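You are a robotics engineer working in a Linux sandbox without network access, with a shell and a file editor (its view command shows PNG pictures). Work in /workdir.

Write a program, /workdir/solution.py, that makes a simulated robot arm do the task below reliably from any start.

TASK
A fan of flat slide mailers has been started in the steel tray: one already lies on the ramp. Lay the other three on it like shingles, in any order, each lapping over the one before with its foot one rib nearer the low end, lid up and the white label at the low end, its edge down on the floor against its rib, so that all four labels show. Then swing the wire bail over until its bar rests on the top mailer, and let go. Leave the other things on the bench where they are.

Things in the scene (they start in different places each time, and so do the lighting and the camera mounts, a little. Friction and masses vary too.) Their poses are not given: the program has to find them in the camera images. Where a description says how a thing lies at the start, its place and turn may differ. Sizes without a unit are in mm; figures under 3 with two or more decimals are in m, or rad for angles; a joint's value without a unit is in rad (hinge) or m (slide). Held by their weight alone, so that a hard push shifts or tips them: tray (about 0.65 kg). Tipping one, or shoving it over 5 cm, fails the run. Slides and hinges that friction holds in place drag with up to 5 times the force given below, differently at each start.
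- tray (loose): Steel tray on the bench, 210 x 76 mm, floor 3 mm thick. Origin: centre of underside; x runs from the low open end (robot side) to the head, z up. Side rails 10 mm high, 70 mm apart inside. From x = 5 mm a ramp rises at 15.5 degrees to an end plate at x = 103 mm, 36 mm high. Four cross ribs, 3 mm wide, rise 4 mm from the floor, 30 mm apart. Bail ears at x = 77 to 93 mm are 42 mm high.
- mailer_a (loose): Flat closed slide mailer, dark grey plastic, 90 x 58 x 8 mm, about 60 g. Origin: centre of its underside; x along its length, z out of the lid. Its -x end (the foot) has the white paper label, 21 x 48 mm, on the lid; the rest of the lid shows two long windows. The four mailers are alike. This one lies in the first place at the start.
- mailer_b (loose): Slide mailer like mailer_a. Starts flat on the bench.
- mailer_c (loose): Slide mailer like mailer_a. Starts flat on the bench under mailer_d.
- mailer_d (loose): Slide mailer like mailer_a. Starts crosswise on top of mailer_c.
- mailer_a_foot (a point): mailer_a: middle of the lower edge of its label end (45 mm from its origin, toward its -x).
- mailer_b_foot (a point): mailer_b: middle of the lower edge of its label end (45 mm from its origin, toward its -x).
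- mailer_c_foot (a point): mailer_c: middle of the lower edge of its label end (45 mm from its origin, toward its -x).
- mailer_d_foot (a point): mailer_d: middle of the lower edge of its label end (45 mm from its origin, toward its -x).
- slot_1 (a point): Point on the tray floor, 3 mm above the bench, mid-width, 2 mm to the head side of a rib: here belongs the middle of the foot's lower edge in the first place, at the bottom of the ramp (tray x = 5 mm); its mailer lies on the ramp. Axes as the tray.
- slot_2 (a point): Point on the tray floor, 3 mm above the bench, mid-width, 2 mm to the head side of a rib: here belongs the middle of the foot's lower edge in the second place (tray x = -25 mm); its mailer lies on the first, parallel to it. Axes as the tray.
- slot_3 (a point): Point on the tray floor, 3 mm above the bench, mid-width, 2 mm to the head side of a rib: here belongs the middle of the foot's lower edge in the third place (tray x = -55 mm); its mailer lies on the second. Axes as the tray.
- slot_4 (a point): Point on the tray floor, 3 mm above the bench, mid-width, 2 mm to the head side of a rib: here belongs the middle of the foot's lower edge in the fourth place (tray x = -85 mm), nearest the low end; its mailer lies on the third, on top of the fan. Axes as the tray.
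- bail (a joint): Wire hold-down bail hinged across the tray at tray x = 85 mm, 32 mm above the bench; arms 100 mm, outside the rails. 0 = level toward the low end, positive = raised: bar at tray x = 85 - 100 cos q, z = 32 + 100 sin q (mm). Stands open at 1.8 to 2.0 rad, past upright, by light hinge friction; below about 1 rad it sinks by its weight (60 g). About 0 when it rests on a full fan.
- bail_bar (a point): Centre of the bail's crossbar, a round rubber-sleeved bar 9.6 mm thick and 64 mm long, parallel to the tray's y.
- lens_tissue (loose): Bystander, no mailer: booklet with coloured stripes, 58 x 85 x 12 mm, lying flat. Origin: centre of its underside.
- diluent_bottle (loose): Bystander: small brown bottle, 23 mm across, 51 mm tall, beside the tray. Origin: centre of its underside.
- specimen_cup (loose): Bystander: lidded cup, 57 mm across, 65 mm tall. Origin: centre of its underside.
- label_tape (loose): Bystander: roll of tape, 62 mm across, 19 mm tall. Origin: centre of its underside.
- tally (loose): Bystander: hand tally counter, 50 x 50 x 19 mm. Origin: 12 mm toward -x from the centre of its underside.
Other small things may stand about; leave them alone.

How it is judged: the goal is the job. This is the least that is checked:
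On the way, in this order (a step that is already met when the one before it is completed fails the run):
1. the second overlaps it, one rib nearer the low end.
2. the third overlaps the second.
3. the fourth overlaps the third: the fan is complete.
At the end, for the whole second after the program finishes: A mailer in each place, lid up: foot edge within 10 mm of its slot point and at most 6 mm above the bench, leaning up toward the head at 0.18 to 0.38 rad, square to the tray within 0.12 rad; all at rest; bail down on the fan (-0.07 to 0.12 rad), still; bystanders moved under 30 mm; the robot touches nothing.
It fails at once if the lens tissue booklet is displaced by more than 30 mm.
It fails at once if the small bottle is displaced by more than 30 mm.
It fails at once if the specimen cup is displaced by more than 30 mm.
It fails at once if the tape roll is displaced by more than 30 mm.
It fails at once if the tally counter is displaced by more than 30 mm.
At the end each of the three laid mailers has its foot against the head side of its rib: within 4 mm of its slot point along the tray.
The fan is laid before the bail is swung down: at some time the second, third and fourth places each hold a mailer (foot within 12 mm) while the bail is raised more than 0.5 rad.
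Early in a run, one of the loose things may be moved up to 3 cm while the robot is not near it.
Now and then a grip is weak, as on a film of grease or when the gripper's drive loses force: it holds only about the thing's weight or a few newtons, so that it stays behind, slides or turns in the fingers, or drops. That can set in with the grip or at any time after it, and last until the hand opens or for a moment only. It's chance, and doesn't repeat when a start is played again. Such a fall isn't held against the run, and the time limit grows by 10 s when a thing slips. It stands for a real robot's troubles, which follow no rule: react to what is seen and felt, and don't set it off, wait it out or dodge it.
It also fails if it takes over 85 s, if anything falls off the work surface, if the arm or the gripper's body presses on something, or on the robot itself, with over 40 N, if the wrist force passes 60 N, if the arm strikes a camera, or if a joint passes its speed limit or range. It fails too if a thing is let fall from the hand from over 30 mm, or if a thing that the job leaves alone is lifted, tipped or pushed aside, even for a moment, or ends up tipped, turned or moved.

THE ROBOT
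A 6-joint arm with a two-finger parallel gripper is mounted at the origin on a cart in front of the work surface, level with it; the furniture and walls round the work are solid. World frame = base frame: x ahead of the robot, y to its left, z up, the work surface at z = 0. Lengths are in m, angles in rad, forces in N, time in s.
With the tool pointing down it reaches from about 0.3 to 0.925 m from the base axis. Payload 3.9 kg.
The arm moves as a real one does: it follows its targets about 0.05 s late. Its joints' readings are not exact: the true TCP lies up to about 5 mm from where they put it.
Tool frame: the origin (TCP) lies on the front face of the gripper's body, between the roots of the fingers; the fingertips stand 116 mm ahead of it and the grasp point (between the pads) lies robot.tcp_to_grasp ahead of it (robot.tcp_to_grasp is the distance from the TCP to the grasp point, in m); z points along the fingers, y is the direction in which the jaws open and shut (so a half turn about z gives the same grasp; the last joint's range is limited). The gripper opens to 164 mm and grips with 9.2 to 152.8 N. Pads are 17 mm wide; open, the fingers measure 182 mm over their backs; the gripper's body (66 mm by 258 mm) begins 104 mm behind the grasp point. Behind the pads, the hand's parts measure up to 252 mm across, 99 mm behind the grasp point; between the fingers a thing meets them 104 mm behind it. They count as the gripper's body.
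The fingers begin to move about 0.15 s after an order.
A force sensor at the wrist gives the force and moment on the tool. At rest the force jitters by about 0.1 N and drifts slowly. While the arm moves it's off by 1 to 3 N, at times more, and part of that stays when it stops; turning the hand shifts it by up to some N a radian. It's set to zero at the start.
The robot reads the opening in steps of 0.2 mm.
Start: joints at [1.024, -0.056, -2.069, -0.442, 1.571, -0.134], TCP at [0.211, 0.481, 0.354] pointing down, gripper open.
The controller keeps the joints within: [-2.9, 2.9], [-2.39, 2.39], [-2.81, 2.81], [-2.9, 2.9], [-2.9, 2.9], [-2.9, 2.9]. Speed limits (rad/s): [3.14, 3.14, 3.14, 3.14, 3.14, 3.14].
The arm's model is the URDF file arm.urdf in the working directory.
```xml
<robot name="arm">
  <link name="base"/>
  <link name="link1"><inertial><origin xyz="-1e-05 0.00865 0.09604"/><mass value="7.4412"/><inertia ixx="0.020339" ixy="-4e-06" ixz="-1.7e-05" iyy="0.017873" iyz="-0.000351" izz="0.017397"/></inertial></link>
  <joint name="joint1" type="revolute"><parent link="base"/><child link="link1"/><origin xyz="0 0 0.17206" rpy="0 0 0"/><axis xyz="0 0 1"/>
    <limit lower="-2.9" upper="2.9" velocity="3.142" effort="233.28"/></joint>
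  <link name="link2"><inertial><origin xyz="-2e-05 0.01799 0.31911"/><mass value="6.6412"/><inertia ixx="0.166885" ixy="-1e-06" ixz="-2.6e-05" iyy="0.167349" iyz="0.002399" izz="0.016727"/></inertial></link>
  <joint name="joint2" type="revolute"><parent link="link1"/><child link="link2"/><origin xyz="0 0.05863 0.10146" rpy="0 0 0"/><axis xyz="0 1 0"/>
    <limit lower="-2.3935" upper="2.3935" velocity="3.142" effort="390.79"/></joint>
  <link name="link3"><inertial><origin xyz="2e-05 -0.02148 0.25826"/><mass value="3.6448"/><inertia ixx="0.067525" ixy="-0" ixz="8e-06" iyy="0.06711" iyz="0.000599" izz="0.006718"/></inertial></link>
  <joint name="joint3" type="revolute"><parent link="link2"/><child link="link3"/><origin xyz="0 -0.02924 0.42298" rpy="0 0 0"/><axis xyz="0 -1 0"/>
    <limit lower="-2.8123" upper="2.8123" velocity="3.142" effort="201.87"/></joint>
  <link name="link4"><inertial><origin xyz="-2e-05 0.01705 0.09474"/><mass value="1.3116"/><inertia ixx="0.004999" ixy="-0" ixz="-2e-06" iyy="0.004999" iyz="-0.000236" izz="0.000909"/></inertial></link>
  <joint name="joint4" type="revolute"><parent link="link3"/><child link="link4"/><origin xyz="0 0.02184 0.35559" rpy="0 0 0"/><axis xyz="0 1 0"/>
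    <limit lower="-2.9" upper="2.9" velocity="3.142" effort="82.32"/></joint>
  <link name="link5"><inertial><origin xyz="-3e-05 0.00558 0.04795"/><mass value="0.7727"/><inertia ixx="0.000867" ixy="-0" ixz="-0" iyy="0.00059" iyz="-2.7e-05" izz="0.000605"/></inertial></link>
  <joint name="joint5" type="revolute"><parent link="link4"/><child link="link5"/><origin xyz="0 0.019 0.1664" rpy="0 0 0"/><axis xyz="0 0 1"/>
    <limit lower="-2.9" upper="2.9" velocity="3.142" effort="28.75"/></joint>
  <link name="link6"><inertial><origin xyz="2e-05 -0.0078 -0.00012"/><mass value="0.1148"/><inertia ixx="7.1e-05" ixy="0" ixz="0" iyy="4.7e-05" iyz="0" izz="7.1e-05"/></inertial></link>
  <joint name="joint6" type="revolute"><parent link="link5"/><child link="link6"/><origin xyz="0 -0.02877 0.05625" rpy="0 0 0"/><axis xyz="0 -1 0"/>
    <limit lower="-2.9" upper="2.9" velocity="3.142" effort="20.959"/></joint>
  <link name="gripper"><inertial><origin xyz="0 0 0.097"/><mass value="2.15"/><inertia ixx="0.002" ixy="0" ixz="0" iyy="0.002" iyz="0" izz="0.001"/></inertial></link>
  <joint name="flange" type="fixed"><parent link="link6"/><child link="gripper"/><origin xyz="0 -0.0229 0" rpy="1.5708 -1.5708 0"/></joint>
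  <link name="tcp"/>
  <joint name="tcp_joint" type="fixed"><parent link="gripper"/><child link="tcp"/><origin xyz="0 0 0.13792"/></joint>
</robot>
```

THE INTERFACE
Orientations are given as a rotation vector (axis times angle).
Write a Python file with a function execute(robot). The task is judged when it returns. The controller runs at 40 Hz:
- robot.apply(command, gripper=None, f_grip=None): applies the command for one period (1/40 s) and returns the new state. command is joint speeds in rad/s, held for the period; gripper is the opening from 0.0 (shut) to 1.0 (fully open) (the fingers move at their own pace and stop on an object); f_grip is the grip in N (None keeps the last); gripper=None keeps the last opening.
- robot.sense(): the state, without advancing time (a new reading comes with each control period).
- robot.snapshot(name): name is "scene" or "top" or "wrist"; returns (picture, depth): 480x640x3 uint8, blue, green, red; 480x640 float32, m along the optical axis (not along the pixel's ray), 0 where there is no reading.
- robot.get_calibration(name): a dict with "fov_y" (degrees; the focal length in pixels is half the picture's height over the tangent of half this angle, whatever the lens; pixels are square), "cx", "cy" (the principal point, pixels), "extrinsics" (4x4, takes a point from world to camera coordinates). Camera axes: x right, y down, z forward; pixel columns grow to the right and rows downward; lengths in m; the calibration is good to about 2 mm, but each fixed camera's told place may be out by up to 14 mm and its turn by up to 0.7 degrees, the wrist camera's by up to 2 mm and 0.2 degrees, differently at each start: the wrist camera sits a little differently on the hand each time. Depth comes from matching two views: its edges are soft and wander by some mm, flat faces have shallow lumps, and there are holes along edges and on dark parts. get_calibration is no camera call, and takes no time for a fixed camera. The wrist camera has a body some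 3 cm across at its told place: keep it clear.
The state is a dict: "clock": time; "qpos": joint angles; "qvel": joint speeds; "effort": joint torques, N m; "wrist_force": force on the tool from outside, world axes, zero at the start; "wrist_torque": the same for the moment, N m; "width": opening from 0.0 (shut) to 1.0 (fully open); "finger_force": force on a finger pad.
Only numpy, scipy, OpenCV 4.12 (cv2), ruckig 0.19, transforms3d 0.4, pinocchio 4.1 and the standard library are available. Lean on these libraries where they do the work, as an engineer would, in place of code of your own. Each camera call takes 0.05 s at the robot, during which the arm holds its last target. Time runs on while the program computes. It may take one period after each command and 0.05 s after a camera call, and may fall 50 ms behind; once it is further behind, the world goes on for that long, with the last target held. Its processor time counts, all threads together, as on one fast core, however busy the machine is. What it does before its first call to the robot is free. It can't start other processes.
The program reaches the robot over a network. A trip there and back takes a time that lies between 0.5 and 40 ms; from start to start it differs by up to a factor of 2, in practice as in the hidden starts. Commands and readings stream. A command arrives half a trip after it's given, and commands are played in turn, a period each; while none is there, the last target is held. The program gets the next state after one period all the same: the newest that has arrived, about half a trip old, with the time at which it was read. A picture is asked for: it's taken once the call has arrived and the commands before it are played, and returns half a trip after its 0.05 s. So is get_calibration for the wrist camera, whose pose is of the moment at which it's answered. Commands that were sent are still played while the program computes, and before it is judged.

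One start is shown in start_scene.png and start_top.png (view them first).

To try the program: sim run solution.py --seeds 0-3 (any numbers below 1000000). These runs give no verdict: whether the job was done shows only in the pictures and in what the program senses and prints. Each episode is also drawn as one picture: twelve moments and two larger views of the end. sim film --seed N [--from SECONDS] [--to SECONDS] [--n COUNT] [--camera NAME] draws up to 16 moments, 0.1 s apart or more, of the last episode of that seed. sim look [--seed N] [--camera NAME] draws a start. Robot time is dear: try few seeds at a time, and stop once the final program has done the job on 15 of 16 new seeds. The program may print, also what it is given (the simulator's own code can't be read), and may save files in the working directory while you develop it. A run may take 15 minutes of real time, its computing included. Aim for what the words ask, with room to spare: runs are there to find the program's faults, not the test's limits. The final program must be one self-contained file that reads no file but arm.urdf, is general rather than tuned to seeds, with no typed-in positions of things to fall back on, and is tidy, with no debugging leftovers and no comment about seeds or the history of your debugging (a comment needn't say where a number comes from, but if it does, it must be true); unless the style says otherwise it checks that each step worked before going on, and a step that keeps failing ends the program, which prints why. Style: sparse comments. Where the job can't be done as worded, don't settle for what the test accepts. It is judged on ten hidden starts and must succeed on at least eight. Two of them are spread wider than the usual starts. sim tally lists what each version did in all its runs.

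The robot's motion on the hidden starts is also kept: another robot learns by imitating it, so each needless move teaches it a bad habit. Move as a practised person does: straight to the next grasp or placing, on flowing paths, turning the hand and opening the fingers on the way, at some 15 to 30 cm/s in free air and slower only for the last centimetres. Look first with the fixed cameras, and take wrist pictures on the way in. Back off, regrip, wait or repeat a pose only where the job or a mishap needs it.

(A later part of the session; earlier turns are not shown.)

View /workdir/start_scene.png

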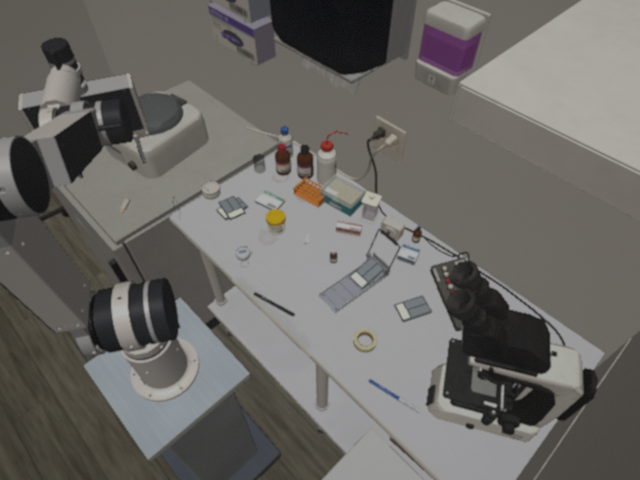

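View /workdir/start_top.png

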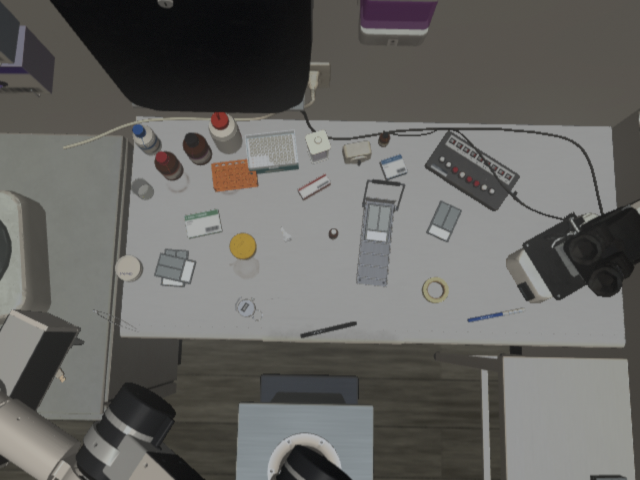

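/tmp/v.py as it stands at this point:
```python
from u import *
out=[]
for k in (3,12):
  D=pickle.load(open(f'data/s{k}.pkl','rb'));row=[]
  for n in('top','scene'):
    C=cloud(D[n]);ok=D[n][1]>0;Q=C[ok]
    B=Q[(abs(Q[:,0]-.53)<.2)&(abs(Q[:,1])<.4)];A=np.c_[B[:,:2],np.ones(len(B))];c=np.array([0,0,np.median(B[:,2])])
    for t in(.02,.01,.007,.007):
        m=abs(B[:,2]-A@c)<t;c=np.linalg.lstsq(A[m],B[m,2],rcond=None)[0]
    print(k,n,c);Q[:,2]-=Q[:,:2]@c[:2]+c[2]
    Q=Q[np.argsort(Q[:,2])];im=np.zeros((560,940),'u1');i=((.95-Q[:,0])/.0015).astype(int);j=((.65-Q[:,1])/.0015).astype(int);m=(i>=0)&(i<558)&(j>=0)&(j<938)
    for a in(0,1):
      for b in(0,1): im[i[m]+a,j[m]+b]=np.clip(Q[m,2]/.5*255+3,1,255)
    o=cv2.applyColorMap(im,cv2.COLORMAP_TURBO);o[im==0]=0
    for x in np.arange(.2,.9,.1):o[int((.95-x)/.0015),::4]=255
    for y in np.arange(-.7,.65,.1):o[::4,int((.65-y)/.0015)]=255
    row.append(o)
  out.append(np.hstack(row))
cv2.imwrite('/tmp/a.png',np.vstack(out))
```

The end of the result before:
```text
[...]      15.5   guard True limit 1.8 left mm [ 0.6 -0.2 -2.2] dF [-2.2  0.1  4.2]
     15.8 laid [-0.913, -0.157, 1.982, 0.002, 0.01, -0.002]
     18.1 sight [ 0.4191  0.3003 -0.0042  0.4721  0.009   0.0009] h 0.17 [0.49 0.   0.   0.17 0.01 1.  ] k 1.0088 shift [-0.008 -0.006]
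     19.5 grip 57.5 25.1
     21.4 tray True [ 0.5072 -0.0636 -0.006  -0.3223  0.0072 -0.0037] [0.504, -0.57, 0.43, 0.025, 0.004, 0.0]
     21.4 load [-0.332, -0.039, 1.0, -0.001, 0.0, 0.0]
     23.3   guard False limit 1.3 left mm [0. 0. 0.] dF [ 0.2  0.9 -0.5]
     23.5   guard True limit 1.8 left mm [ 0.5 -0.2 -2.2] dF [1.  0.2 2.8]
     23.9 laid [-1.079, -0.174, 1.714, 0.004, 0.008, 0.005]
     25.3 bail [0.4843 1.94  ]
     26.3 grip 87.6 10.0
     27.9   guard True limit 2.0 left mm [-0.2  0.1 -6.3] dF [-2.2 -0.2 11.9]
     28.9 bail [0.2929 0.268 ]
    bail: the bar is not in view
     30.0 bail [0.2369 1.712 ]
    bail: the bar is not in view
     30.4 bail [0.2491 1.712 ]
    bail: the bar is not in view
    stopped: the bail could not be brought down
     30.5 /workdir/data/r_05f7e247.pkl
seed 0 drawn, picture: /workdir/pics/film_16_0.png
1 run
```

View /workdir/pics/film_16_0.png

```bash
cd /workdir; cat > /tmp/views.py <<'E'
import sys,pickle,cv2,numpy as np
L=pickle.load(open(f'/workdir/data/r{sys.argv[1]}.pkl','rb'));I=[]
for t,shot,cal,pose,k in L['views'][1:]:
    if len(sys.argv)>2 and not float(sys.argv[2])<=t<=float(sys.argv[3]):continue
    i=shot[0][30:310,100:540].copy();cv2.putText(i,'%.1f'%t,(5,20),0,.7,(0,0,255),2);I.append(i)
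while len(I)%4:I.append(I[0]*0)
cv2.imwrite('/tmp/a.png',np.vstack([np.hstack(I[k:k+4]) for k in range(0,len(I),4)]))
E
cat > /tmp/steps.py <<'E'
import sys,pickle,numpy as np
np.set_printoptions(precision=2,suppress=True,linewidth=200)
L=pickle.load(open(f'/workdir/data/r{sys.argv[1]}.pkl','rb'));n=int(sys.argv[4]) if len(sys.argv)>4 else 1
for at,s,o in L['steps'][::n]:
    if float(sys.argv[2])<=s['clock']<=float(sys.argv[3]):print('%.2f'%s['clock'],(at[:3]*1000).round(1),s['wrist_force'].round(1),'%.1f %.1f %.0f'%(s['width']*164,s['finger_force'],o*1000))
E
python3 /tmp/views.py 0; python3 /tmp/steps.py 0 6.6 8.1; echo;python3 /tmp/steps.py 0 25.8 28.3 2
```

View /tmp/a.png

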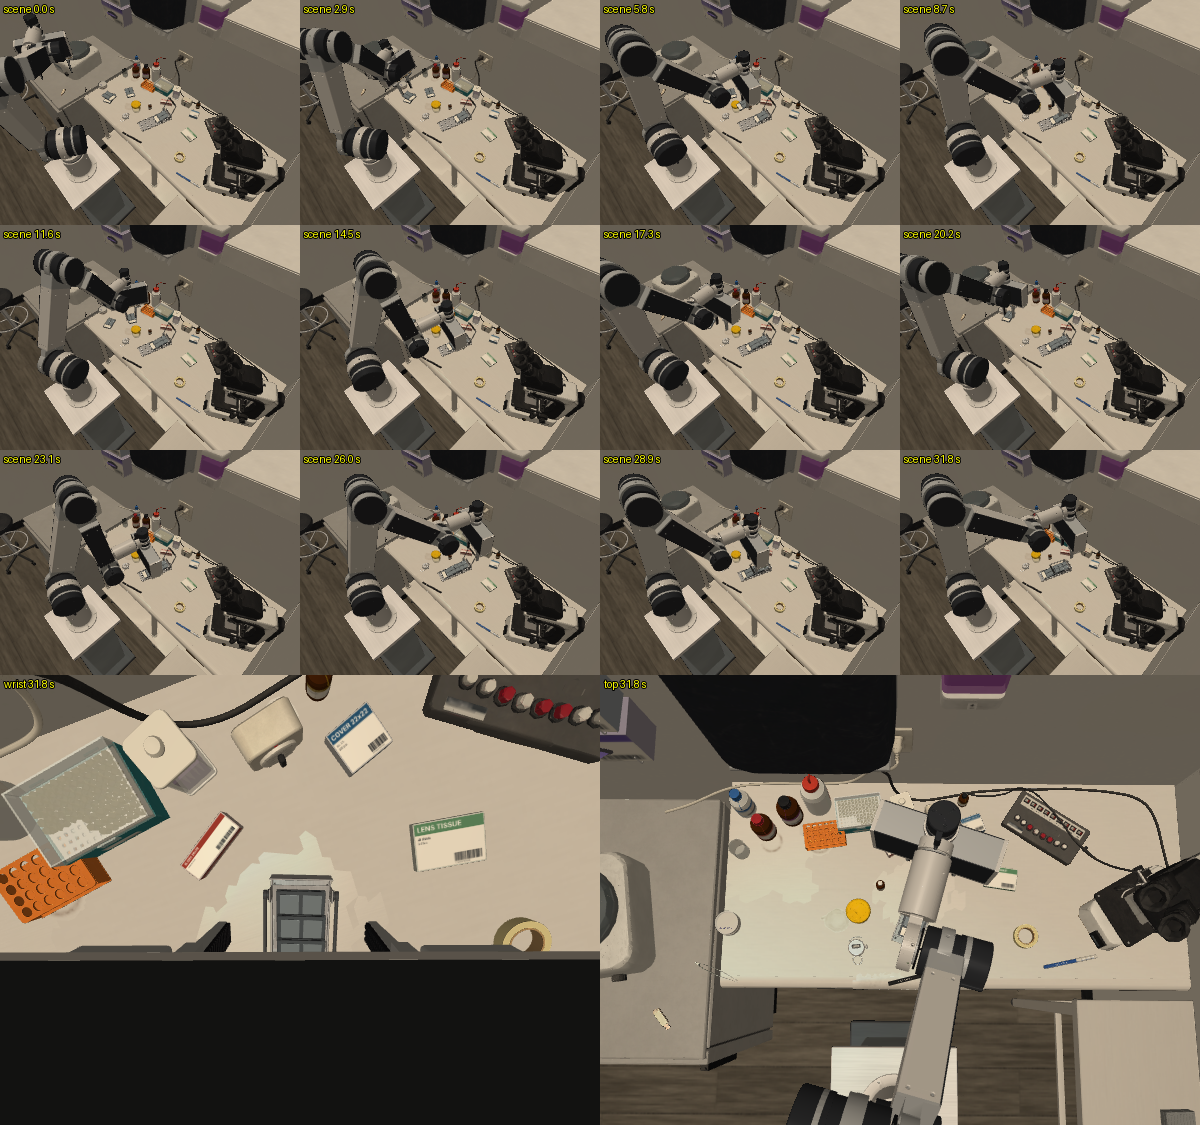

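```text
6.61 [534.2 -68.2  28. ] [ 0.  -0.8 -1.9] 57.5 25.0 0
6.63 [534.1 -68.2  26.1] [ 0.2 -0.7 -2.3] 57.5 25.0 0
6.66 [534.1 -68.2  24.8] [ 1.6 -0.4 -2.6] 57.5 25.0 0
6.68 [534.1 -68.2  24. ] [ 1.3 -0.7 -2.6] 57.5 25.0 0
6.71 [534.1 -68.2  23.5] [ 1.1 -0.4 -2.5] 57.5 25.0 0
6.73 [534.1 -68.2  23. ] [ 0.1 -0.8 -2.4] 57.5 25.0 0
6.76 [534.1 -68.2  22.3] [-0.1 -0.6 -1.5] 57.5 25.0 0
6.78 [534.1 -68.2  21.6] [-0.1 -0.7 -1. ] 57.5 25.0 0
6.81 [534.1 -68.2  20.9] [ 0.3 -0.9 -0.7] 57.5 25.0 0
6.83 [534.1 -68.2  20.2] [ 0.6 -0.8 -0.5] 57.5 25.0 0
6.86 [534.1 -68.2  19.5] [ 0.5 -0.6 -0.3] 57.5 25.0 0
6.88 [534.1 -68.2  18.8] [ 0.8 -0.3 -0.1] 57.5 25.0 0
6.91 [534.1 -68.2  18. ] [ 0.  -0.2 -0.1] 57.5 25.0 0
6.93 [534.1 -68.2  17.4] [ 0.4 -0.4 -0.3] 57.5 25.0 0
6.96 [534.1 -68.2  17.1] [ 0.  -0.9 -0.7] 57.5 25.0 0
6.98 [534.1 -68.2  16.9] [ 0.3 -0.5 -1.1] 57.5 25.0 0
7.01 [534.1 -68.2  16.9] [ 0.1 -0.8 -1.5] 57.5 25.0 0
7.03 [534.1 -68.2  16.9] [ 0.3 -1.  -0.7] 57.5 25.0 0
7.06 [534.1 -68.2  16.9] [-0.5 -0.6  1.1] 57.5 25.0 0
7.08 [534.  -68.2  16.9] [ 0.1 -0.6  0.3] 57.5 25.0 0
7.11 [533.9 -68.1  16.9] [-0.2 -0.5  0.2] 57.5 25.0 0
7.13 [533.7 -68.1  16.8] [ 0.3 -0.7  0.6] 57.5 25.0 0
7.16 [533.5 -68.   16.8] [ 0.5 -0.5  1.5] 57.5 25.0 0
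7.18 [533.3 -67.9  16.8] [ 0.1 -0.5  2.4] 57.5 25.0 0
7.21 [533.1 -67.9  16.7] [-0.  -0.4  3.4] 57.5 25.0 0
7.23 [532.9 -67.8  16.7] [ 0.2 -0.1  4.3] 57.5 25.0 0
7.26 [532.6 -67.7  16.6] [ 0.2 -0.4  4.1] 57.5 25.0 0
7.28 [532.4 -67.7  16.6] [ 0.5 -0.5  4.1] 57.5 25.0 0
7.31 [532.2 -67.6  16.6] [ 0.4 -0.6  4. ] 57.5 25.0 0
7.33 [532.  -67.5  16.5] [ 0.2 -0.8  3.7] 57.5 25.0 0
7.36 [531.8 -67.5  16.5] [ 0.3 -0.7  3.6] 57.5 25.0 0
7.38 [531.6 -67.4  16.5] [ 0.3 -0.7  3.3] 57.5 25.0 0
7.41 [531.4 -67.3  16.4] [ 0.1 -0.5  2.8] 57.5 25.0 0
7.43 [531.2 -67.3  16.4] [ 0.3 -0.6  2.2] 57.5 25.0 0
7.46 [531.  -67.2  16.3] [ 0.4 -0.5  1.8] 57.5 25.0 0
7.48 [530.7 -67.2  16.3] [ 0.7 -0.6  1.3] 57.5 25.0 0
7.51 [530.5 -67.1  16.3] [ 2.1 -0.7  0.4] 57.5 25.0 0
7.53 [531.  -67.2  16.3] [ 2.3 -0.7  0.4] 57.5 25.0 0
7.56 [531.  -67.2  16.3] [ 1.  -0.4 -0.2] 57.5 25.0 0
7.58 [531.  -67.2  16.2] [ 1.5 -0.6  0.3] 57.5 25.0 0
7.61 [531.  -67.2  16. ] [ 1.6 -0.7  0.1] 57.5 25.0 0
7.63 [531.1 -67.3  15.9] [ 1.6 -0.7  0.2] 57.5 25.0 0
7.66 [531.1 -67.3  15.7] [ 0.9 -0.4  1.3] 57.5 25.0 0
7.68 [531.2 -67.3  15.5] [-0.7 -0.2  4.1] 57.5 25.0 0
7.71 [531.1 -67.3  15.9] [-1.6  0.3  6.8] 57.5 25.0 0
7.73 [531.1 -67.3  15.9] [-0.9  0.2  4.7] 57.5 25.0 73
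7.76 [531.1 -67.3  15.9] [-0.5  0.1  4.9] 57.5 25.0 73
7.78 [531.1 -67.3  15.9] [-0.5  0.1  4.8] 57.5 25.0 73
7.81 [531.1 -67.3  15.9] [-0.6  0.   4.9] 57.5 25.0 73
7.83 [531.1 -67.3  15.9] [-0.7  0.1  5.1] 57.5 25.0 73
7.86 [531.1 -67.3  15.9] [-0.6  0.   5. ] 57.5 25.0 73
7.88 [531.1 -67.3  15.9] [ 1.3 -0.7  0.5] 58.0 0.0 73
7.91 [531.1 -67.3  15.9] [ 0.2  0.1 -1. ] 60.0 0.0 73
7.93 [531.1 -67.3  15.9] [ 1.4 -0.3  0.2] 62.5 0.0 73
7.96 [531.1 -67.3  15.9] [ 0.4 -0.5 -0.9] 65.7 0.0 73
7.98 [531.1 -67.3  15.9] [ 1.1 -0.6 -0. ] 68.7 0.0 73
8.01 [531.1 -67.3  15.9] [ 0.6 -0.4 -0.6] 70.7 0.0 73
8.03 [531.1 -67.3  15.9] [ 0.9 -0.6 -0.2] 71.9 0.0 73

25.82 [ 623.  -101.7  118.7] [ 0.3 -0.8 -0. ] 104.0 0.0 104
25.88 [ 623.  -101.7  115. ] [ 0.4 -0.9  0.6] 104.0 0.0 104
25.93 [ 623.  -101.7  111.8] [ 0.5 -0.7  0.2] 104.0 0.0 104
25.98 [ 623.  -101.7  109.9] [-0.2 -0.4 -0.4] 104.0 0.0 0
26.02 [ 623.  -101.7  109.4] [ 0.1 -0.4 -1.3] 104.0 0.0 0
26.07 [ 623.  -101.7  109.4] [ 0.4 -0.5 -0.6] 104.0 0.0 0
26.12 [ 623.  -101.7  109.4] [2.1 1.4 0.4] 101.6 1.0 0
26.18 [ 623.  -101.7  109.4] [1.5 0.5 0.5] 95.8 0.6 0
26.23 [ 623.  -101.7  109.4] [1.4 0.  0.6] 89.1 0.4 0
26.27 [ 623.  -101.7  109.4] [ 0.4 -0.7 -0. ] 87.6 10.0 0
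26.32 [ 622.9 -101.7  109.4] [ 0.5 -0.7 -0. ] 87.6 10.0 0
26.38 [ 621.7 -101.3  109.9] [ 1.4 -1.1 -1.4] 87.6 10.0 0
26.43 [ 618.6 -100.2  111.1] [ 3.  -0.7 -1.3] 87.6 10.0 0
26.48 [613.3 -98.4 112.8] [ 3.8 -0.8 -1.3] 87.6 10.0 0
26.52 [606.4 -96.1 114.5] [ 3.   0.2 -2.2] 87.6 10.0 0
26.57 [598.9 -93.7 115.7] [ 2.1 -1.1 -1.4] 87.6 10.0 0
26.62 [591.5 -91.1 116.3] [ 0.4  0.3 -1.3] 87.6 10.0 0
26.68 [583.9 -88.6 116.3] [ 1.1  0.6 -1.5] 87.6 10.0 0
26.73 [576.4 -86.1 115.6] [ 0.9 -1.3 -1.2] 87.6 10.0 0
26.77 [569.  -83.7 114.3] [ 0.8 -1.1 -1.2] 87.6 10.0 0
26.82 [561.7 -81.2 112.4] [ 0.  -0.9 -0.8] 87.6 10.0 0
26.88 [554.6 -78.9 109.9] [0.7 0.1 0.1] 87.6 10.0 0
26.93 [547.7 -76.6 106.8] [1.1 1.2 0.5] 87.6 10.0 0
26.98 [541.  -74.3 103.1] [ 0.8 -0.   1.3] 87.6 10.0 0
27.02 [534.6 -72.2  98.9] [ 1.8 -0.1  0.8] 87.6 10.0 0
27.07 [528.6 -70.2  94.2] [2.7 0.5 1.1] 87.6 10.0 0
27.12 [522.9 -68.4  89. ] [ 2.8  0.6 -1.8] 87.6 10.0 0
27.18 [517.6 -66.6  83.3] [ 1.  -0.4  0.8] 87.6 10.0 0
27.23 [512.8 -65.1  77.2] [1.6 0.2 0.7] 87.9 10.0 0
27.27 [508.5 -63.6  70.7] [ 2.   0.3 -0.2] 87.9 10.0 0
27.32 [504.6 -62.4  63.9] [2.  1.7 0.1] 87.9 10.0 0
27.38 [501.3 -61.3  56.8] [ 1.8  1.  -0.2] 87.9 10.0 0
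27.43 [498.6 -60.4  49.4] [0.7 0.2 0.6] 87.9 10.0 0
27.48 [496.4 -59.7  41.8] [0.7 1.  0.9] 87.9 10.0 0
27.52 [494.8 -59.2  34.6] [2.2 0.4 0.6] 87.9 10.0 0
27.57 [493.9 -58.9  28.7] [ 1.   0.4 -0.2] 87.9 10.0 0
27.62 [493.6 -58.8  25.3] [ 1.1 -0.7 -0.9] 87.9 10.0 0
27.68 [493.5 -58.8  24. ] [-2.1  0.2  5.7] 87.6 10.0 0
27.73 [493.5 -58.8  23.8] [-4.   0.5 16.5] 87.9 10.0 0
27.77 [493.5 -58.8  23.8] [-3.1 -0.1 13.6] 87.9 10.0 0
27.82 [493.5 -58.8  23.6] [-3.2 -0.2 13.8] 87.9 10.0 0
27.88 [493.4 -58.8  23.1] [-4.1 -0.1 14.6] 87.9 10.0 0
27.93 [493.4 -58.8  22.6] [-4.2  0.1 17.6] 87.9 10.0 0
27.98 [493.4 -58.8  23.1] [-3.9 -0.  15.1] 87.9 10.0 104
28.02 [493.4 -58.8  23.1] [-3.8  0.1 15.8] 87.9 10.0 104
28.07 [493.4 -58.8  23.1] [-3.9  0.1 16.1] 87.9 10.0 104
28.12 [493.4 -58.8  23.1] [ 2.5 -0.9  2.7] 88.4 0.8 104
28.18 [493.4 -58.8  23.1] [ 0.  -0.4 -0.8] 92.8 0.0 104
28.23 [493.4 -58.8  23.1] [-0.  -0.7 -0.4] 98.8 0.0 104
28.27 [493.4 -58.8  23.3] [ 0.1 -0.8 -0.3] 102.1 0.0 104
```

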